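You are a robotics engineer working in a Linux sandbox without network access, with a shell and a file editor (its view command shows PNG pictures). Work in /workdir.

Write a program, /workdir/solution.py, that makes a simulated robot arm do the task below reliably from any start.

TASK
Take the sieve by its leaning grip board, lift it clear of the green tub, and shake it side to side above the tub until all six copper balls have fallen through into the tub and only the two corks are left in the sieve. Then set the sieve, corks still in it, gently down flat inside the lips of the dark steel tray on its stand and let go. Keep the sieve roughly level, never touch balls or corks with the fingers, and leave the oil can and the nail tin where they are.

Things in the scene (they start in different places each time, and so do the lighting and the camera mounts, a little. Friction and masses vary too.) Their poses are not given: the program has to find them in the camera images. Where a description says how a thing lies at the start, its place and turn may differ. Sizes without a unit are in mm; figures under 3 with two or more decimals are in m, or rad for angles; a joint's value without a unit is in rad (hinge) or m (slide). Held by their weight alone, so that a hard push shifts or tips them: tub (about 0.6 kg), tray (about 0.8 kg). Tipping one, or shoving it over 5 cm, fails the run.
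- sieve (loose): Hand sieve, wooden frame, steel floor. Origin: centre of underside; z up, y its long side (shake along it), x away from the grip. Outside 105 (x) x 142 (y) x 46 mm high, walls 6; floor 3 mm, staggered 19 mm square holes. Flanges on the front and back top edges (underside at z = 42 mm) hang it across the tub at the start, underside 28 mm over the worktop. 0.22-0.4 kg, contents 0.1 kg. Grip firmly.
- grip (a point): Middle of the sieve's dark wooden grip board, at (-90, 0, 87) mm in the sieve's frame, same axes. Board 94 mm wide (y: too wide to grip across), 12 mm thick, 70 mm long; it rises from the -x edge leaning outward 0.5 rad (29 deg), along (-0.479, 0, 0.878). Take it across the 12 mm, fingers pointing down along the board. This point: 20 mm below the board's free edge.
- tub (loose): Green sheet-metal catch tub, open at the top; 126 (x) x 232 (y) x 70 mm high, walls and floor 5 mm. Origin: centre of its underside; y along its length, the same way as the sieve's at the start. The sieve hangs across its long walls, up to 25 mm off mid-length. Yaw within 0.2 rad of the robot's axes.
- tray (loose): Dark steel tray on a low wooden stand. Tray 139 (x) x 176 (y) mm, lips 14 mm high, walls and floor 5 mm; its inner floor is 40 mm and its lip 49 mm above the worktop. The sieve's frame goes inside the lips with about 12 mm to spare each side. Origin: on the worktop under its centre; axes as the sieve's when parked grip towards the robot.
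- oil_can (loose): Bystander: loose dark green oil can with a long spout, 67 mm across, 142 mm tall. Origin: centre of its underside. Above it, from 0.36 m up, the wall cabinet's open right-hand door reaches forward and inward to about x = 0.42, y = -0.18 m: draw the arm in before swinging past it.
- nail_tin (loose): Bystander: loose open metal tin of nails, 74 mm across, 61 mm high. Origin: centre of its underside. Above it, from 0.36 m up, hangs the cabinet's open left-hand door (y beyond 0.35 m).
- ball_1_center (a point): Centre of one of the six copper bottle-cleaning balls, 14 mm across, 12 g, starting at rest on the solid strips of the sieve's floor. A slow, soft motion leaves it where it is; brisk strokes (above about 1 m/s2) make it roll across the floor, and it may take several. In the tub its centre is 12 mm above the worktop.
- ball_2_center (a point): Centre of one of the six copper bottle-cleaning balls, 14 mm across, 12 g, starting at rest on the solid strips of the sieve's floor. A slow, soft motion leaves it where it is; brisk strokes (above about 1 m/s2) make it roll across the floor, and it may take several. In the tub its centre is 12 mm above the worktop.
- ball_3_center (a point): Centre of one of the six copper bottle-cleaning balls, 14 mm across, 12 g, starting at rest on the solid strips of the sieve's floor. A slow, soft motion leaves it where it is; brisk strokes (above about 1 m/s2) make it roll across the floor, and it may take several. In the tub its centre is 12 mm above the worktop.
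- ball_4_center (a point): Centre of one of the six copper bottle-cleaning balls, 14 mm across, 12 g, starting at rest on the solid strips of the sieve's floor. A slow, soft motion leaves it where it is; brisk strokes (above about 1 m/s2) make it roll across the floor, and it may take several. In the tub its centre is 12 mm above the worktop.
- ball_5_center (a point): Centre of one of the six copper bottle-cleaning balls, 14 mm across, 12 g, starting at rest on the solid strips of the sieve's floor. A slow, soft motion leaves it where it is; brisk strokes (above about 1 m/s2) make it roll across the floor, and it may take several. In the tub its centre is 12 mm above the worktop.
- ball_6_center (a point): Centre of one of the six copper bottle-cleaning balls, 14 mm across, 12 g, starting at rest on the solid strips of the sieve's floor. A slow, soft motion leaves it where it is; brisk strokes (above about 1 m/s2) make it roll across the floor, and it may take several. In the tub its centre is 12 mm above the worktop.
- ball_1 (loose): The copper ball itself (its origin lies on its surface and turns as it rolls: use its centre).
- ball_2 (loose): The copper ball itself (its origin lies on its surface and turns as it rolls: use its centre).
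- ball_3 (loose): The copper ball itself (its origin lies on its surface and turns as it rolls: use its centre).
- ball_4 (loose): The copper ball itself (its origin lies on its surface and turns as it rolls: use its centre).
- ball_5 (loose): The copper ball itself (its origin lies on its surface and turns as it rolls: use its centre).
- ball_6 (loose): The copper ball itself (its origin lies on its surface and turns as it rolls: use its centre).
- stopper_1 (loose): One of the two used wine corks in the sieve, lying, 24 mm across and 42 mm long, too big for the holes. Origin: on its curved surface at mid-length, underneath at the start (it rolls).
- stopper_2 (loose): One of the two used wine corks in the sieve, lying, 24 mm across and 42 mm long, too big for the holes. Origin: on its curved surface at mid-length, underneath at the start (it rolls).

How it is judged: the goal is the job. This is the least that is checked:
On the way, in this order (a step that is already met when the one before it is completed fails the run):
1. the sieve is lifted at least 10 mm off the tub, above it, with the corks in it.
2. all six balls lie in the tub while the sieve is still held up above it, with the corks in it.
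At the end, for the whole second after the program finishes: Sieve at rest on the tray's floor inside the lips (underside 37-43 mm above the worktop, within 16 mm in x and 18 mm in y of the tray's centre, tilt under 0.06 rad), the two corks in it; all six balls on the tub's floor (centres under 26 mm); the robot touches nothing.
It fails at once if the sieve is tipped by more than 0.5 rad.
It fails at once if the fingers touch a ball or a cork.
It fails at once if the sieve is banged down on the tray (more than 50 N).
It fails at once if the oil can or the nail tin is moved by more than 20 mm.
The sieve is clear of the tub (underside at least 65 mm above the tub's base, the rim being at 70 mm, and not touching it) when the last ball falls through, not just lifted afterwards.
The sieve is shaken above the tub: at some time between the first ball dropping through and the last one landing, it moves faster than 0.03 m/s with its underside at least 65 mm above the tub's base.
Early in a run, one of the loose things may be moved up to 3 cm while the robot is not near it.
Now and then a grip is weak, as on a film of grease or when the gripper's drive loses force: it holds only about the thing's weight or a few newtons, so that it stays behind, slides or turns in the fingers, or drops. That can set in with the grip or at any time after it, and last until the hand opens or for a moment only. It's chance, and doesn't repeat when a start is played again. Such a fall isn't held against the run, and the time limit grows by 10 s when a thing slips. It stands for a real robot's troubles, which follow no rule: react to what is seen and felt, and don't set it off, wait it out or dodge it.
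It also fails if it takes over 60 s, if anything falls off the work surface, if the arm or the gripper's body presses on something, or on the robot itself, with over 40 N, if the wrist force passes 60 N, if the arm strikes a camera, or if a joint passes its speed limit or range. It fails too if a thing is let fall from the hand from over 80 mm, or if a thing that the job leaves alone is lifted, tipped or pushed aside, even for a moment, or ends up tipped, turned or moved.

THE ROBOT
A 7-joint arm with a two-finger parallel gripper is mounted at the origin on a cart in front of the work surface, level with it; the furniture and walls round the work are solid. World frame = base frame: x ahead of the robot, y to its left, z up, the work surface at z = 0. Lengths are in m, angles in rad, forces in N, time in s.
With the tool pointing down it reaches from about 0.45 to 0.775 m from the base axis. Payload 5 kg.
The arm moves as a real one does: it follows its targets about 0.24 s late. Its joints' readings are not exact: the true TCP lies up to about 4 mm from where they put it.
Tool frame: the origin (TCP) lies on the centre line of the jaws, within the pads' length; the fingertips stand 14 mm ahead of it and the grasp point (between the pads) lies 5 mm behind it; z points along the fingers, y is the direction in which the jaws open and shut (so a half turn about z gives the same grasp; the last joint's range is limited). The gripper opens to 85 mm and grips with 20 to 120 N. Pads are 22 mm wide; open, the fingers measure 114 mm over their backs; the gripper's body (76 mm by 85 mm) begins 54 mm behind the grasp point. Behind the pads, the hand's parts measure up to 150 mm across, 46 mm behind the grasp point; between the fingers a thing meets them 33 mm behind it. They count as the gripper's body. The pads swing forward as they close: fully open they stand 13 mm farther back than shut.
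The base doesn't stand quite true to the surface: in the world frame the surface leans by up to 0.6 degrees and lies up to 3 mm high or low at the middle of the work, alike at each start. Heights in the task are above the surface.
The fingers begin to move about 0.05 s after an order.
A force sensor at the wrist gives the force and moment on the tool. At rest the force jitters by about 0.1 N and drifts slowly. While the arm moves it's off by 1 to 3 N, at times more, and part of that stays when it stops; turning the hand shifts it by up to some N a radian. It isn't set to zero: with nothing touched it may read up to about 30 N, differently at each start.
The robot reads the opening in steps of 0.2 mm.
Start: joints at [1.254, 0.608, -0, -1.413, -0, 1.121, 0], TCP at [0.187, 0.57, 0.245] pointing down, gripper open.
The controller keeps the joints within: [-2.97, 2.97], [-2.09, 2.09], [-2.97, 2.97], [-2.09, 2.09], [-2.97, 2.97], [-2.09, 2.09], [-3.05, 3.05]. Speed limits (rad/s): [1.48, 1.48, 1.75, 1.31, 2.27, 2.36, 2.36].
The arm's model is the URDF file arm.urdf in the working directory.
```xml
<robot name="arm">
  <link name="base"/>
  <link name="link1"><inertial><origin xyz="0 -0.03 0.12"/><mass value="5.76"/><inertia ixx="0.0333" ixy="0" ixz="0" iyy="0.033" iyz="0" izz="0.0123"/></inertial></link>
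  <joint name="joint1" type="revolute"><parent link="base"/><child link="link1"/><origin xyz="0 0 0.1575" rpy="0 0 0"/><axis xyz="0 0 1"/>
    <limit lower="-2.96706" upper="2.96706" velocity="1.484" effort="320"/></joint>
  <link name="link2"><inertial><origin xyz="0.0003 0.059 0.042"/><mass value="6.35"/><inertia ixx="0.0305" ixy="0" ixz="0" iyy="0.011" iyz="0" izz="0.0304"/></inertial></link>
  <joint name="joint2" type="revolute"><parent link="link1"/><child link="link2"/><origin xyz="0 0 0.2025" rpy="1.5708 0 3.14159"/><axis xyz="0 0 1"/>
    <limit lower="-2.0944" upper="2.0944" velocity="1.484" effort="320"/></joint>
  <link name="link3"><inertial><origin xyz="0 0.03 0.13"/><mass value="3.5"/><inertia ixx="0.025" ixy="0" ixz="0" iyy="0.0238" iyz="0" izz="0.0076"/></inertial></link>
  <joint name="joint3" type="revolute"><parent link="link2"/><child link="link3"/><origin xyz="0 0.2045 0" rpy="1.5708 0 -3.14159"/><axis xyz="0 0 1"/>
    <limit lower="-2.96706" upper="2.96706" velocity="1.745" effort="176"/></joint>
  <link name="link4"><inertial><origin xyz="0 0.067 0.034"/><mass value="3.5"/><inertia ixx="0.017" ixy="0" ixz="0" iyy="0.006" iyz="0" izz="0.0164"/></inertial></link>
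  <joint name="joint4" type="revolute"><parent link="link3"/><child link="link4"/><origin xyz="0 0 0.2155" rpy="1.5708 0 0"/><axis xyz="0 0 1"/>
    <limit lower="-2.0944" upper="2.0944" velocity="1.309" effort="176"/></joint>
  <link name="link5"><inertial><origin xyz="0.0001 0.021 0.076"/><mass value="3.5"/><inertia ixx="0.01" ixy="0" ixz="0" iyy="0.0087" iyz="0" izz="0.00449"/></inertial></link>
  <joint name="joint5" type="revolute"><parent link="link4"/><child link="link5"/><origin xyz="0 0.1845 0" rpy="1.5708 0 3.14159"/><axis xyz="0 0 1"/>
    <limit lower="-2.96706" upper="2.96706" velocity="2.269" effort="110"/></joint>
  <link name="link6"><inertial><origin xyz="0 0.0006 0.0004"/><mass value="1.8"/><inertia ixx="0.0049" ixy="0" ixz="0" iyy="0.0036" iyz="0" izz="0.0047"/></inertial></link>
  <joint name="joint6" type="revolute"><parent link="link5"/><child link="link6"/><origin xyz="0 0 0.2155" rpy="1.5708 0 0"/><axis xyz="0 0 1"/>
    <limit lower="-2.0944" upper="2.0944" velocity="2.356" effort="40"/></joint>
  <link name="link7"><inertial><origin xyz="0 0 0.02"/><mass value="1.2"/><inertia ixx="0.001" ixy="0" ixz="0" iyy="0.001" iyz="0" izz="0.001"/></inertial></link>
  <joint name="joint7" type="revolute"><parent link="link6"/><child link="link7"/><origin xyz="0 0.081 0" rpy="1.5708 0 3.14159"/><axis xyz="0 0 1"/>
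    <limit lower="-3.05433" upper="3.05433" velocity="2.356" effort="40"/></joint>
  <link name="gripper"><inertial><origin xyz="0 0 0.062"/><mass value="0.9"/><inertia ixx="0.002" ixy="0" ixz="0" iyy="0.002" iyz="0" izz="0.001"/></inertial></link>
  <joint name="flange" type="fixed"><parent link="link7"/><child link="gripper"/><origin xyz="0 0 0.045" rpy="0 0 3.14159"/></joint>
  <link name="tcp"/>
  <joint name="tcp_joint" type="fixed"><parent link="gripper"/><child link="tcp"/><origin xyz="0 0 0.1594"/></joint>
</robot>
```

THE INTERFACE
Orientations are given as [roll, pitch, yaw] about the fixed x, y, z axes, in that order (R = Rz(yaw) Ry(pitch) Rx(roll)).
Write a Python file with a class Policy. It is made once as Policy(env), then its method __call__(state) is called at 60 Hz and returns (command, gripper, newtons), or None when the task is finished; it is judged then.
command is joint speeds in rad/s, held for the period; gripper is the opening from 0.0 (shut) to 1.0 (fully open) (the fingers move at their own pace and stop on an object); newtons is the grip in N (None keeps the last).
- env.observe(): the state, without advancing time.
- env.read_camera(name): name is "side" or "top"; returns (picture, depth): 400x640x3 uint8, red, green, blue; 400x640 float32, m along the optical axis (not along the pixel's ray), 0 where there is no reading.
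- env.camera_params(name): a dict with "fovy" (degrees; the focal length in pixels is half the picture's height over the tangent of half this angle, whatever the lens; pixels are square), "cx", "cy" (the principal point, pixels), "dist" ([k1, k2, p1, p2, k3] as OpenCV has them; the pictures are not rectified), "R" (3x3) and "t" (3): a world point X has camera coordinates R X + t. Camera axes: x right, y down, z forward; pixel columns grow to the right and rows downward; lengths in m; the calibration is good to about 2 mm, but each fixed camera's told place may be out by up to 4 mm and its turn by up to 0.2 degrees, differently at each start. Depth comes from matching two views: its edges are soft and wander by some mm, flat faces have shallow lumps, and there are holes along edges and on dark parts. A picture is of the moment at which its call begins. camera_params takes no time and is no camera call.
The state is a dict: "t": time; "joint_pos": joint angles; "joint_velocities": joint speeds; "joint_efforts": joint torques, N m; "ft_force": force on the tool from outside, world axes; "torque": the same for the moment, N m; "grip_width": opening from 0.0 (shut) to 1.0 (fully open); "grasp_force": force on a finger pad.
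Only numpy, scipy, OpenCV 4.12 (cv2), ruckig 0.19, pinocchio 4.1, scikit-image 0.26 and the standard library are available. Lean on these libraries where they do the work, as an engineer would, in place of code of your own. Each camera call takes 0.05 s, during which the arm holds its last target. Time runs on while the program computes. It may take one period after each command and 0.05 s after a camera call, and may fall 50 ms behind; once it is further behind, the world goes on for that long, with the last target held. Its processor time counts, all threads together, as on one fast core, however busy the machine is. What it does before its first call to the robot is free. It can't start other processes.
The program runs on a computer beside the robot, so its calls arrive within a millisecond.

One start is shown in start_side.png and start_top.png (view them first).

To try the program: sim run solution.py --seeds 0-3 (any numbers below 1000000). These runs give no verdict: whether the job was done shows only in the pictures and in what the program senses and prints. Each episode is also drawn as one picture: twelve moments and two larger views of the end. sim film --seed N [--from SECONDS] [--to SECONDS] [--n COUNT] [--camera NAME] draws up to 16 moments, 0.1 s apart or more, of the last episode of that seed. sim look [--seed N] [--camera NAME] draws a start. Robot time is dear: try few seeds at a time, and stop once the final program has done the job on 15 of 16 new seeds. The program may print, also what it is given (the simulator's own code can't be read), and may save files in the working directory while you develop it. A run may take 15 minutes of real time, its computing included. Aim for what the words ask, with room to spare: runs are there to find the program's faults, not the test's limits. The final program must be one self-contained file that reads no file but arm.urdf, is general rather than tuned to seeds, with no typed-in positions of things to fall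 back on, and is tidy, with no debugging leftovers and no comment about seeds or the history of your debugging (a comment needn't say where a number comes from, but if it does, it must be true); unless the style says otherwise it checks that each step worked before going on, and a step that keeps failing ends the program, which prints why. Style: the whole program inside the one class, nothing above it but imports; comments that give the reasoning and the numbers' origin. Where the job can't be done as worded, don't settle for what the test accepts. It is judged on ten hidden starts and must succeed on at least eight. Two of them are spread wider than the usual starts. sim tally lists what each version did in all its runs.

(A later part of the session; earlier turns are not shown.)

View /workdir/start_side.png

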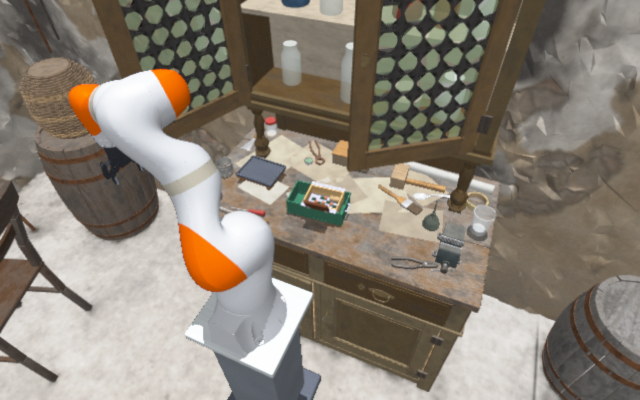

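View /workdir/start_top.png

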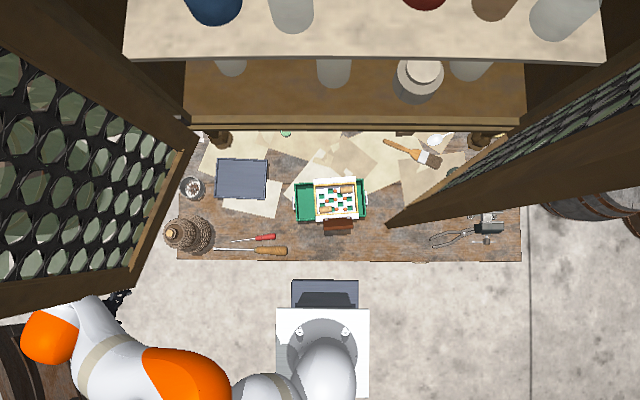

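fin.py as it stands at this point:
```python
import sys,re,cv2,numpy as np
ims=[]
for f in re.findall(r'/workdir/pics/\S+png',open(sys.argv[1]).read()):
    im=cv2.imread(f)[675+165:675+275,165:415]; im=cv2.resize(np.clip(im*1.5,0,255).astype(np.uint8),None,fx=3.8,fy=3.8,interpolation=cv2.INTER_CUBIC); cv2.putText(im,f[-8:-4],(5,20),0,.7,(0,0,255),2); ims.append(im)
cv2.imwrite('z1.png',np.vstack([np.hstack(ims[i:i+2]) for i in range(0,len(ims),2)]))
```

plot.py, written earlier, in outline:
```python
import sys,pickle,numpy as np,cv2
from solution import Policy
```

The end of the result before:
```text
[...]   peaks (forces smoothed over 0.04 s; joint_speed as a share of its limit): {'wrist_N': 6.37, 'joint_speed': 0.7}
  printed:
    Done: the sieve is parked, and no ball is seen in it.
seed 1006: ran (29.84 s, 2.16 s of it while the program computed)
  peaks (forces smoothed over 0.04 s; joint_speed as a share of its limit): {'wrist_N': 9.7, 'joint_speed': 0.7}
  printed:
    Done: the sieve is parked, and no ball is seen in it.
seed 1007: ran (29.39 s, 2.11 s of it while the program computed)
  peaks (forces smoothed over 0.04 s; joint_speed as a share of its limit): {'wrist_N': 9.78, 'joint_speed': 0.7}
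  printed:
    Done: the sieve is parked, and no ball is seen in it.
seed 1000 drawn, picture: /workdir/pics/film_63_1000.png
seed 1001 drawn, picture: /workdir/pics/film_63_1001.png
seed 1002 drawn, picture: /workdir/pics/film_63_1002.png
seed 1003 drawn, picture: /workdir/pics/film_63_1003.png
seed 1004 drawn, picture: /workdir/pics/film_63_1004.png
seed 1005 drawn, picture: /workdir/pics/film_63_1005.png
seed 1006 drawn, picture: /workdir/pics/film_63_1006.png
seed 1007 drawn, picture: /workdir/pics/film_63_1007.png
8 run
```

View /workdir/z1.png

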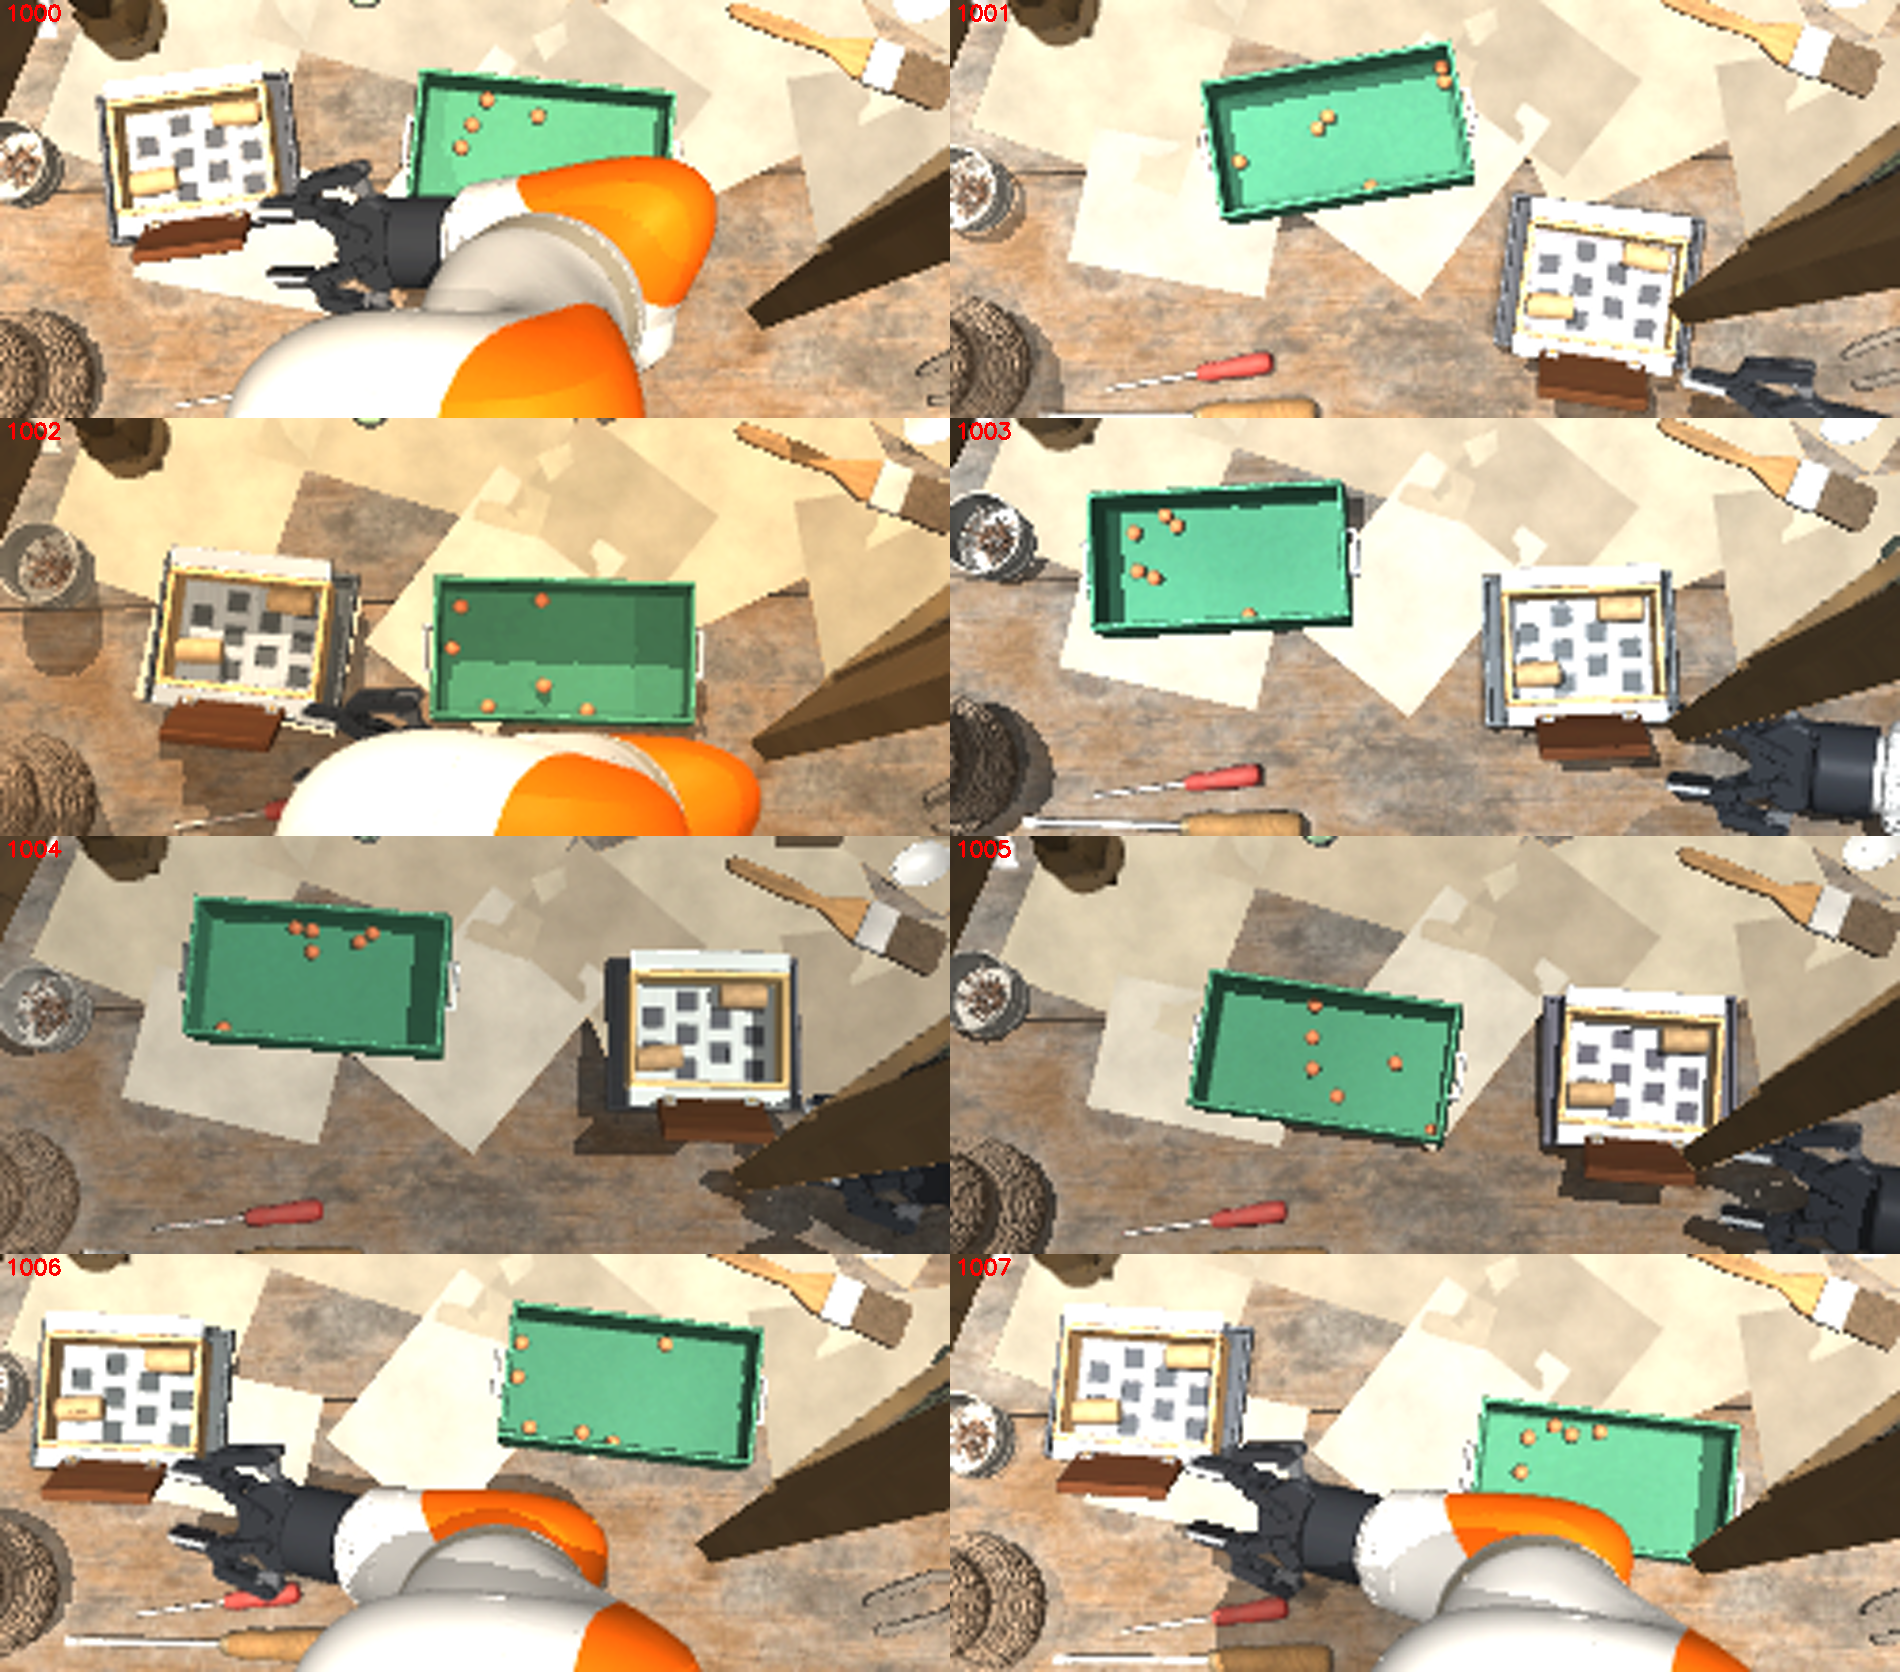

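```bash
cd /workdir; sim run solution.py --seeds 1008-1015 | tee r2.txt | grep -v drawn; python3 fin.py r2.txt; sim film --seed 1000 --from 21 --to 24 --n 4 --camera top; sim film --seed 1007 --from 21 --to 24 --n 4 --camera top
```

View /workdir/z1.png

```text
seed 1008: ran (30.91 s, 2.99 s of it while the program computed)
  peaks (forces smoothed over 0.04 s; joint_speed as a share of its limit): {'wrist_N': 6.18, 'joint_speed': 0.7}
  printed:
    Done: the sieve is parked, and no ball is seen in it.
seed 1009: ran (29.12 s, 2.03 s of it while the program computed)
  peaks (forces smoothed over 0.04 s; joint_speed as a share of its limit): {'wrist_N': 6.3, 'joint_speed': 0.7}
  printed:
    Done: the sieve is parked, and no ball is seen in it.
seed 1010: ran (31.16 s, 3.19 s of it while the program computed)
  peaks (forces smoothed over 0.04 s; joint_speed as a share of its limit): {'wrist_N': 8.8, 'joint_speed': 0.7}
  printed:
    Done: the sieve is parked, and no ball is seen in it.
seed 1011: ran (28.85 s, 2.08 s of it while the program computed)
  peaks (forces smoothed over 0.04 s; joint_speed as a share of its limit): {'wrist_N': 11.19, 'joint_speed': 0.7}
  printed:
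    Done: the sieve is parked, and no ball is seen in it.
seed 1012: ran (33.2 s, 2.63 s of it while the program computed)
  peaks (forces smoothed over 0.04 s; joint_speed as a share of its limit): {'wrist_N': 18.06, 'joint_speed': 0.7}
  printed:
    Trouble at 6.3 s: the grip is weak or empty (25 N).
    Done: the sieve is parked, and no ball is seen in it.
seed 1013: ran (30.23 s, 3.13 s of it while the program computed)
  peaks (forces smoothed over 0.04 s; joint_speed as a share of its limit): {'wrist_N': 5.38, 'joint_speed': 0.68}
  printed:
    Done: the sieve is parked, and no ball is seen in it.
seed 1014: ran (31.52 s, 2.68 s of it while the program computed)
  peaks (forces smoothed over 0.04 s; joint_speed as a share of its limit): {'wrist_N': 10.89, 'joint_speed': 0.7}
  printed:
    Done: the sieve is parked, and no ball is seen in it.
seed 1015: ran (36.38 s, 3.89 s of it while the program computed)
  peaks (forces smoothed over 0.04 s; joint_speed as a share of its limit): {'wrist_N': 14.84, 'joint_speed': 0.7}
  printed:
    Trouble at 9.0 s: the grip is weak or empty (8 N).
    Done: the sieve is parked, and no ball is seen in it.
8 run
picture: /workdir/pics/part_0_1000.png
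picture: /workdir/pics/part_1_1007.png
```

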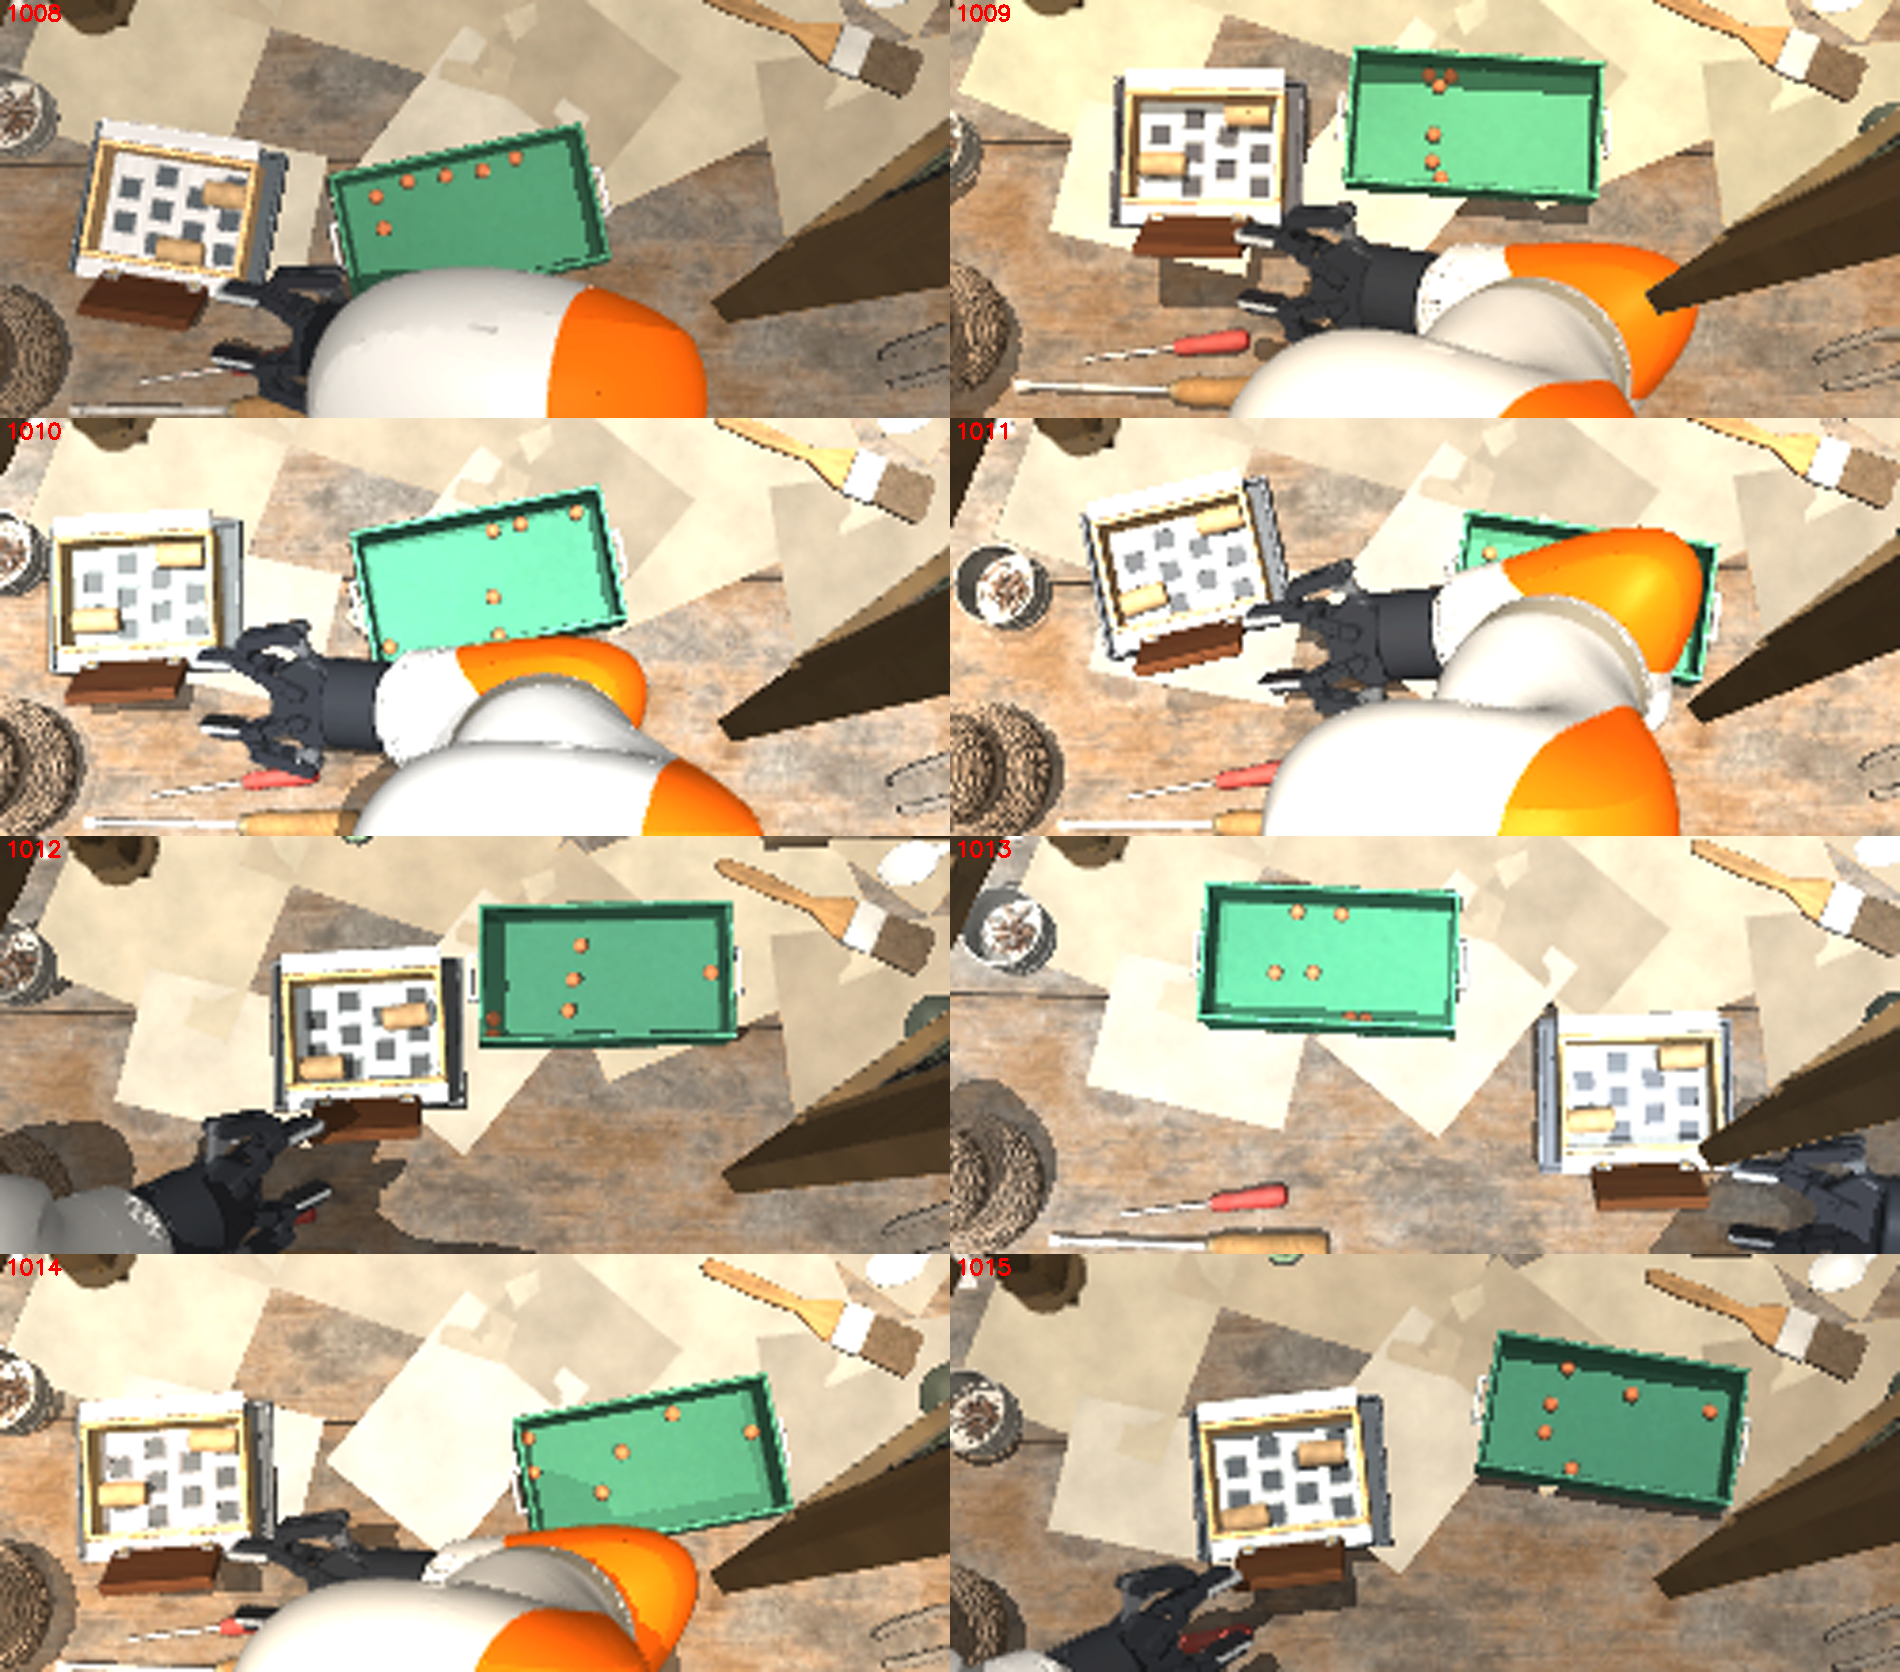

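```bash
cd /workdir; sim film --seed 1011 --from 19.5 --to 23 --n 4 --camera top; sim film --seed 1012 --from 4.5 --to 13 --n 12 --camera side; python3 -c "
import cv2,glob
for f in sorted(glob.glob('pics/part*')): print(f,cv2.imread(f).shape)"; sim run dev.py --seeds 1012,1015 | grep -v -E " (tub|tray|lift|off|hang|copper)\b" | tee o.txt; python3 eff.py $(grep -o 'logs/[0-9]*.pkl' o.txt)
```

```text
picture: /workdir/pics/part_2_1011.png
picture: /workdir/pics/part_3_1012.png
pics/part_0_1000.png (900, 1200, 3)
pics/part_1_1007.png (900, 1200, 3)
pics/part_2_1011.png (900, 1200, 3)
pics/part_3_1012.png (675, 1200, 3)
seed 1012: ran (25.57 s, 1.21 s of it while the program computed)
  peaks (forces smoothed over 0.04 s; joint_speed as a share of its limit): {'wrist_N': 15.71, 'joint_speed': 0.7}
  printed:
    0.00 plan 0.5106 0.7319
    3.76 ready 0.7175 0.7177 [0.     0.0025] [0. 0.]
    5.39 close
    6.39 hold 0.6795
    6.39 creep 0.0 0.0
    6.39 plan 0.3384 0.7277
    8.02 hold 0.698
    8.02 creep 0.0004 0.0017
    9.50 shake
    12.50 hold 0.6815
    12.50 creep 0.0013 0.0301
    13.33 shake
    15.90 hold 0.6958
    15.90 creep 0.0011 0.0346
    15.90 plan 0.061 0.7623
    16.11 carry
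    18.46 hold 0.7421
    18.46 creep 0.0012 0.0402
    19.57 hold 0.7246
    19.57 creep 0.0011 0.0412
    19.57 mouth 0.0101
    22.36 down 0.0425
    24.23 parked 0.758 0.0099 [0.0008 0.0005 0.04   1.    ]
    Done: the sieve is parked, and no ball is seen in it.
    logs/44354899.pkl T=24.2
seed 1015: ran (27.27 s, 2.17 s of it while the program computed)
  peaks (forces smoothed over 0.04 s; joint_speed as a share of its limit): {'wrist_N': 16.36, 'joint_speed': 0.7}
  printed:
    0.00 plan 0.043 0.7379
    3.97 ready 0.6697 0.6697 [0. 0.] [0.0264 0.0063]
    3.97 plan 0.0329 0.7438
    5.21 ready 0.6705 0.6705 [0.0001 0.0011] [0. 0.]
    6.81 close
    7.56 relieve 7.4712
    8.41 hold 0.6566
    8.41 creep 0.0 0.0
    8.41 plan 0.0267 0.7485
    10.03 hold 0.6725
    10.03 creep 0.0011 0.0142
    11.22 shake
    14.22 hold 0.6819
    14.22 creep 0.0008 0.026
    14.87 shake
    17.43 hold 0.6758
    17.43 creep 0.0014 0.036
    17.43 plan 0.0855 0.7845
    17.64 carry
    20.24 hold 0.668
    20.24 creep 0.001 0.032
    21.32 hold 0.6783
    21.32 creep 0.001 0.036
    21.32 mouth 0.0081
    24.04 down 0.0432
    25.93 parked 0.6756 0.0088 [0.0001 0.0003 0.04   1.    ]
    Done: the sieve is parked, and no ball is seen in it.
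    logs/99911833.pkl T=25.9
seed 1012 drawn, picture: /workdir/pics/film_73_1012.png
seed 1015 drawn, picture: /workdir/pics/film_73_1015.png
2 run
logs/44354899.pkl resid [1.6 5.5 1.6 1.8] clr 31 at 23.9 sph 12 carry z 87 tilt 0.004 qmax -0.022
logs/99911833.pkl resid [1.6 5.6 1.7 2. ] clr 34 at 25.5 sph 12 carry z 88 tilt 0.009 qmax -0.029
```

```bash
cd /workdir; python3 - <<'E'
import cv2,numpy as np
from plot import plot
rows=[]
for f in('part_0_1000','part_1_1007','part_2_1011'):
    im=cv2.imread(f'pics/{f}.png'); rows.append(np.hstack([cv2.resize(np.clip(im[y+170:y+260,x+250:x+390]*1.4,0,255).astype(np.uint8),None,fx=3.4,fy=3.4,interpolation=cv2.INTER_CUBIC) for y in(0,450) for x in(0,600)]))
cv2.imwrite('z1.png',np.vstack(rows)); plot('logs/44354899.pkl',3.5,25,'z2.png')
E
```

View /workdir/z1.png

View /workdir/z2.png

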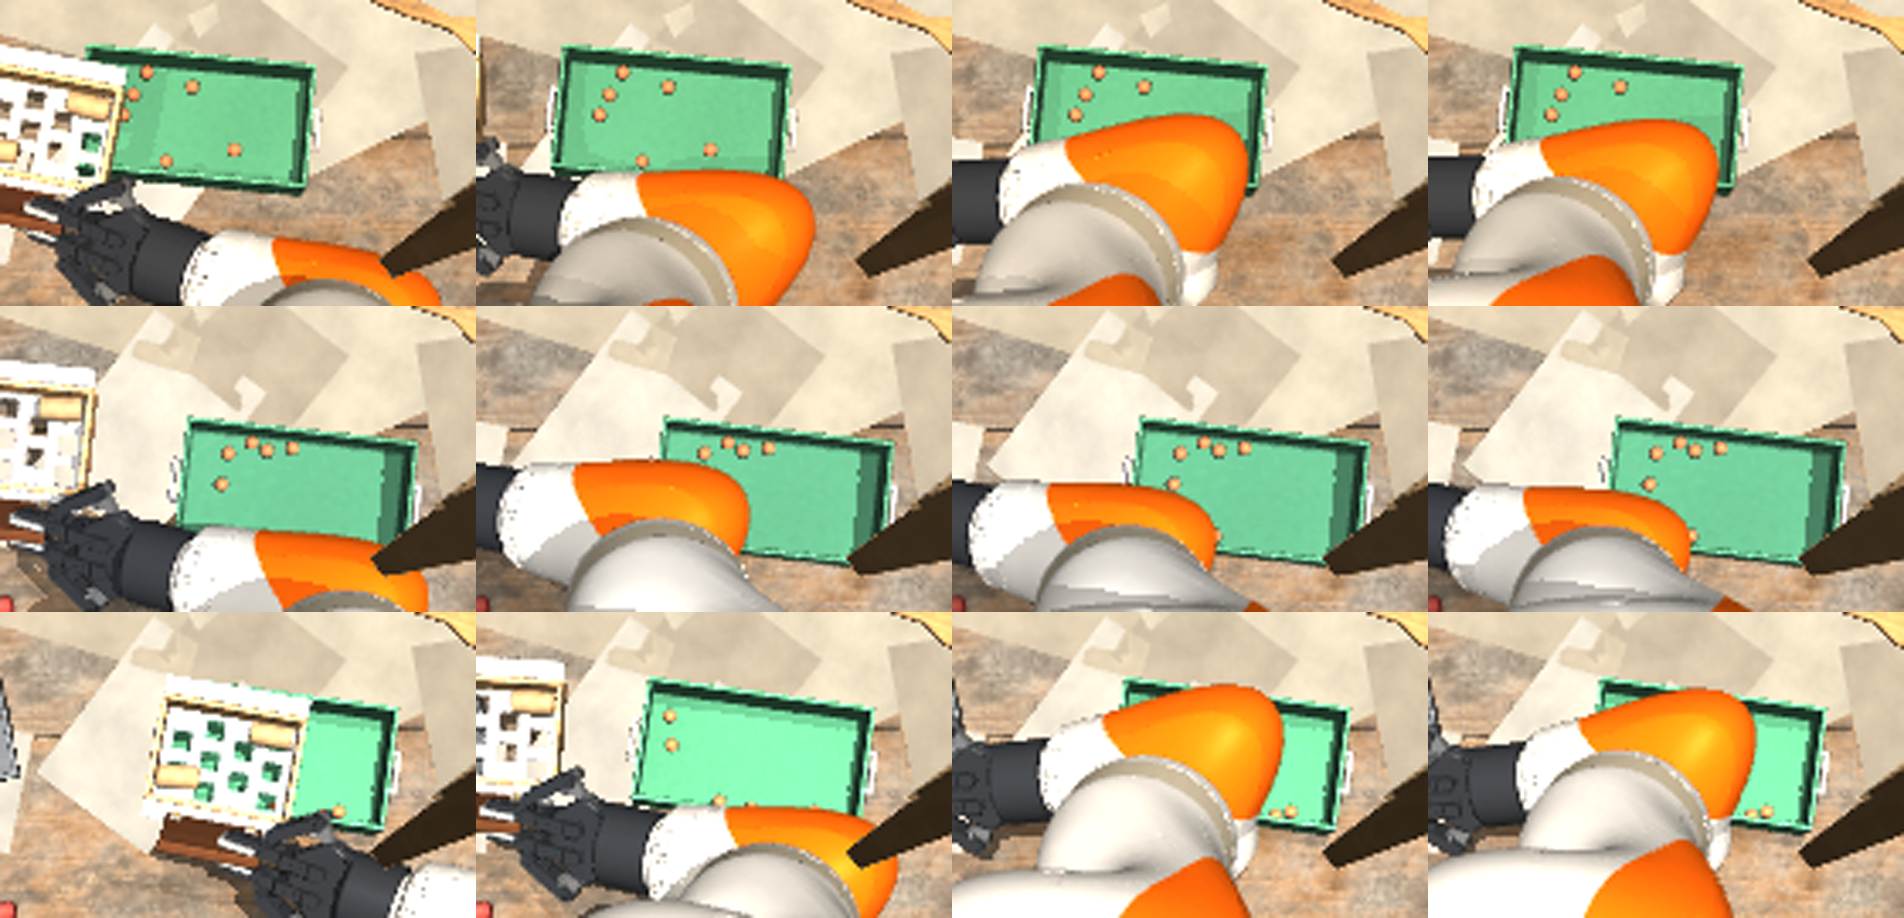

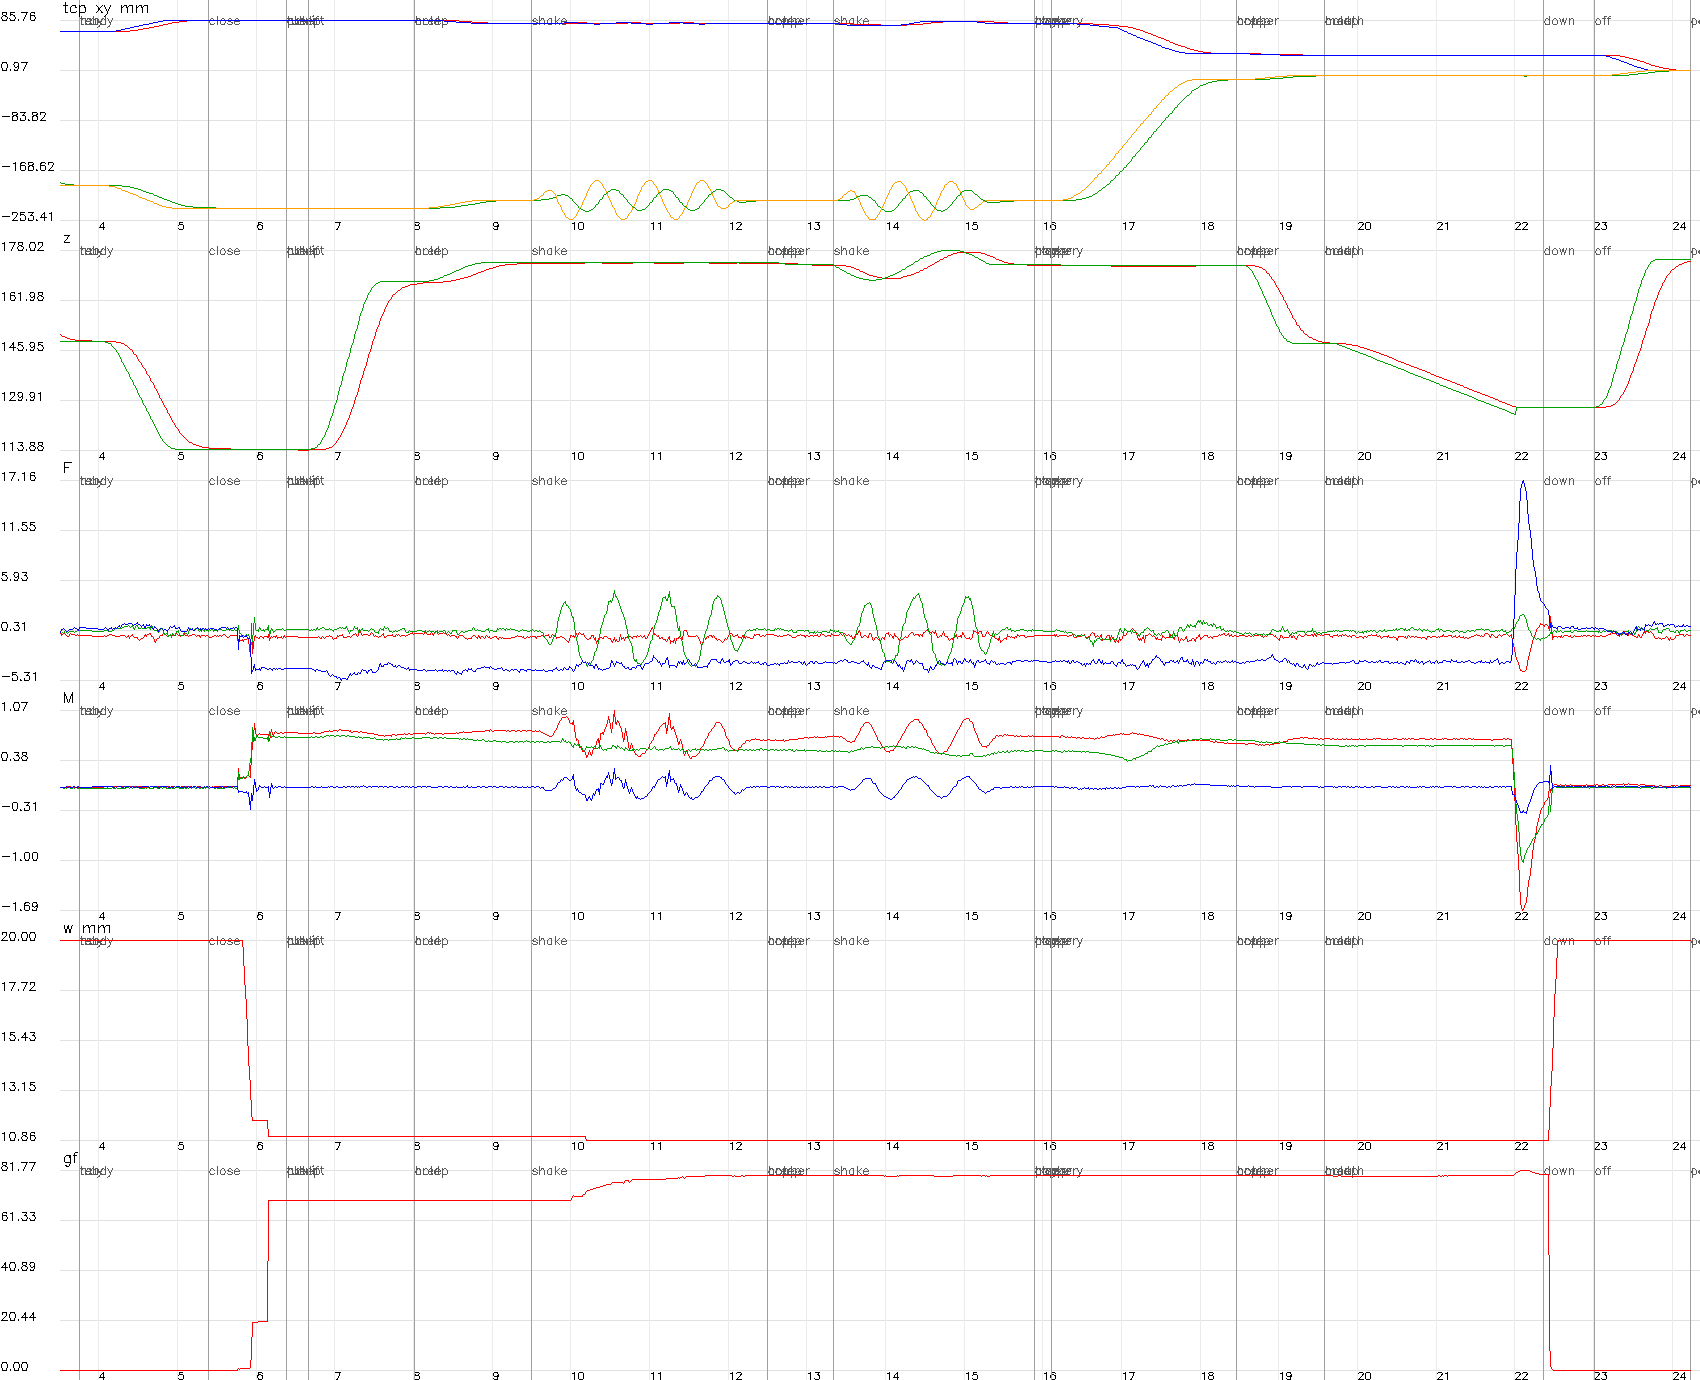

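```bash
cd /workdir; cat > by.py <<'E'
import subprocess,re,cv2,numpy as np
def film(s,a,b,c): return cv2.imread(re.search(r'/\S+png',subprocess.run(f'sim film --seed {s} --from {a} --to {b} --n 4 --camera {c}',shell=True,capture_output=True,text=True).stdout).group())
T=dict(re.findall(r'seed (\d+): ran \(([\d.]+)',open('r1.txt').read()+open('r2.txt').read())); T['1012']='25.5'; T['1015']='27.2'
up=lambda im,k:cv2.resize(np.clip(im*1.5,0,255).astype(np.uint8),None,fx=k,fy=k,interpolation=cv2.INTER_CUBIC)
out=[]
for s,t in T.items():
    a=film(s,0,float(t)-.2,'side'); b=film(s,0,float(t)-.2,'top')
    r=np.hstack([np.vstack([up(a[y+190:y+260,x+385:x+465],2.5) for x,y in((0,0),(600,450))]),np.vstack([up(b[y+180:y+250,x+140:x+210],2.5) for x,y in((0,0),(600,450))])]); cv2.putText(r,s,(3,15),0,.5,(0,0,255),2); out.append(r)
cv2.imwrite('z1.png',np.vstack([np.hstack(out[i:i+4]) for i in range(0,16,4)]))
im=film(1011,19.9,20.8,'top'); cv2.imwrite('z2.png',np.vstack([np.hstack([up(im[y+180:y+250,x+280:x+380]*.8,7) for x in(0,600)]) for y in(0,450)]))
E
python3 by.py; sim tally | tail -8
```

View /workdir/z1.png

View /workdir/z2.png

```text
version 5, dev.py: 6 runs, on seeds 6-11; peak wrist force 17 N, highest fall 81 mm, largest shift of a thing to be left alone 0 mm
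version 6, dev.py: 1 runs, on seeds 10; peak wrist force 7 N, highest fall 45 mm, largest shift of a thing to be left alone 0 mm
version 7, dev.py: 4 runs, on seeds 12-15; peak wrist force 13 N, highest fall 87 mm, largest shift of a thing to be left alone 0 mm
version 8, dev.py: 4 runs, on seeds 16-19; peak wrist force 9 N, highest fall 86 mm, largest shift of a thing to be left alone 0 mm
version 9, dev.py: 4 runs, on seeds 20-23; peak wrist force 10 N, highest fall 87 mm, largest shift of a thing to be left alone 0 mm
version 10, dev.py: 4 runs, on seeds 20-21,24-25; peak wrist force 9 N, highest fall 85 mm, largest shift of a thing to be left alone 0 mm
version 11, solution.py as it stands: 16 runs, on seeds 1000-1015; peak wrist force 18 N, highest fall 88 mm, largest shift of a thing to be left alone 0 mm
version 12, dev.py: 2 runs, on seeds 1012,1015; peak wrist force 16 N, highest fall 89 mm, largest shift of a thing to be left alone 0 mm
```

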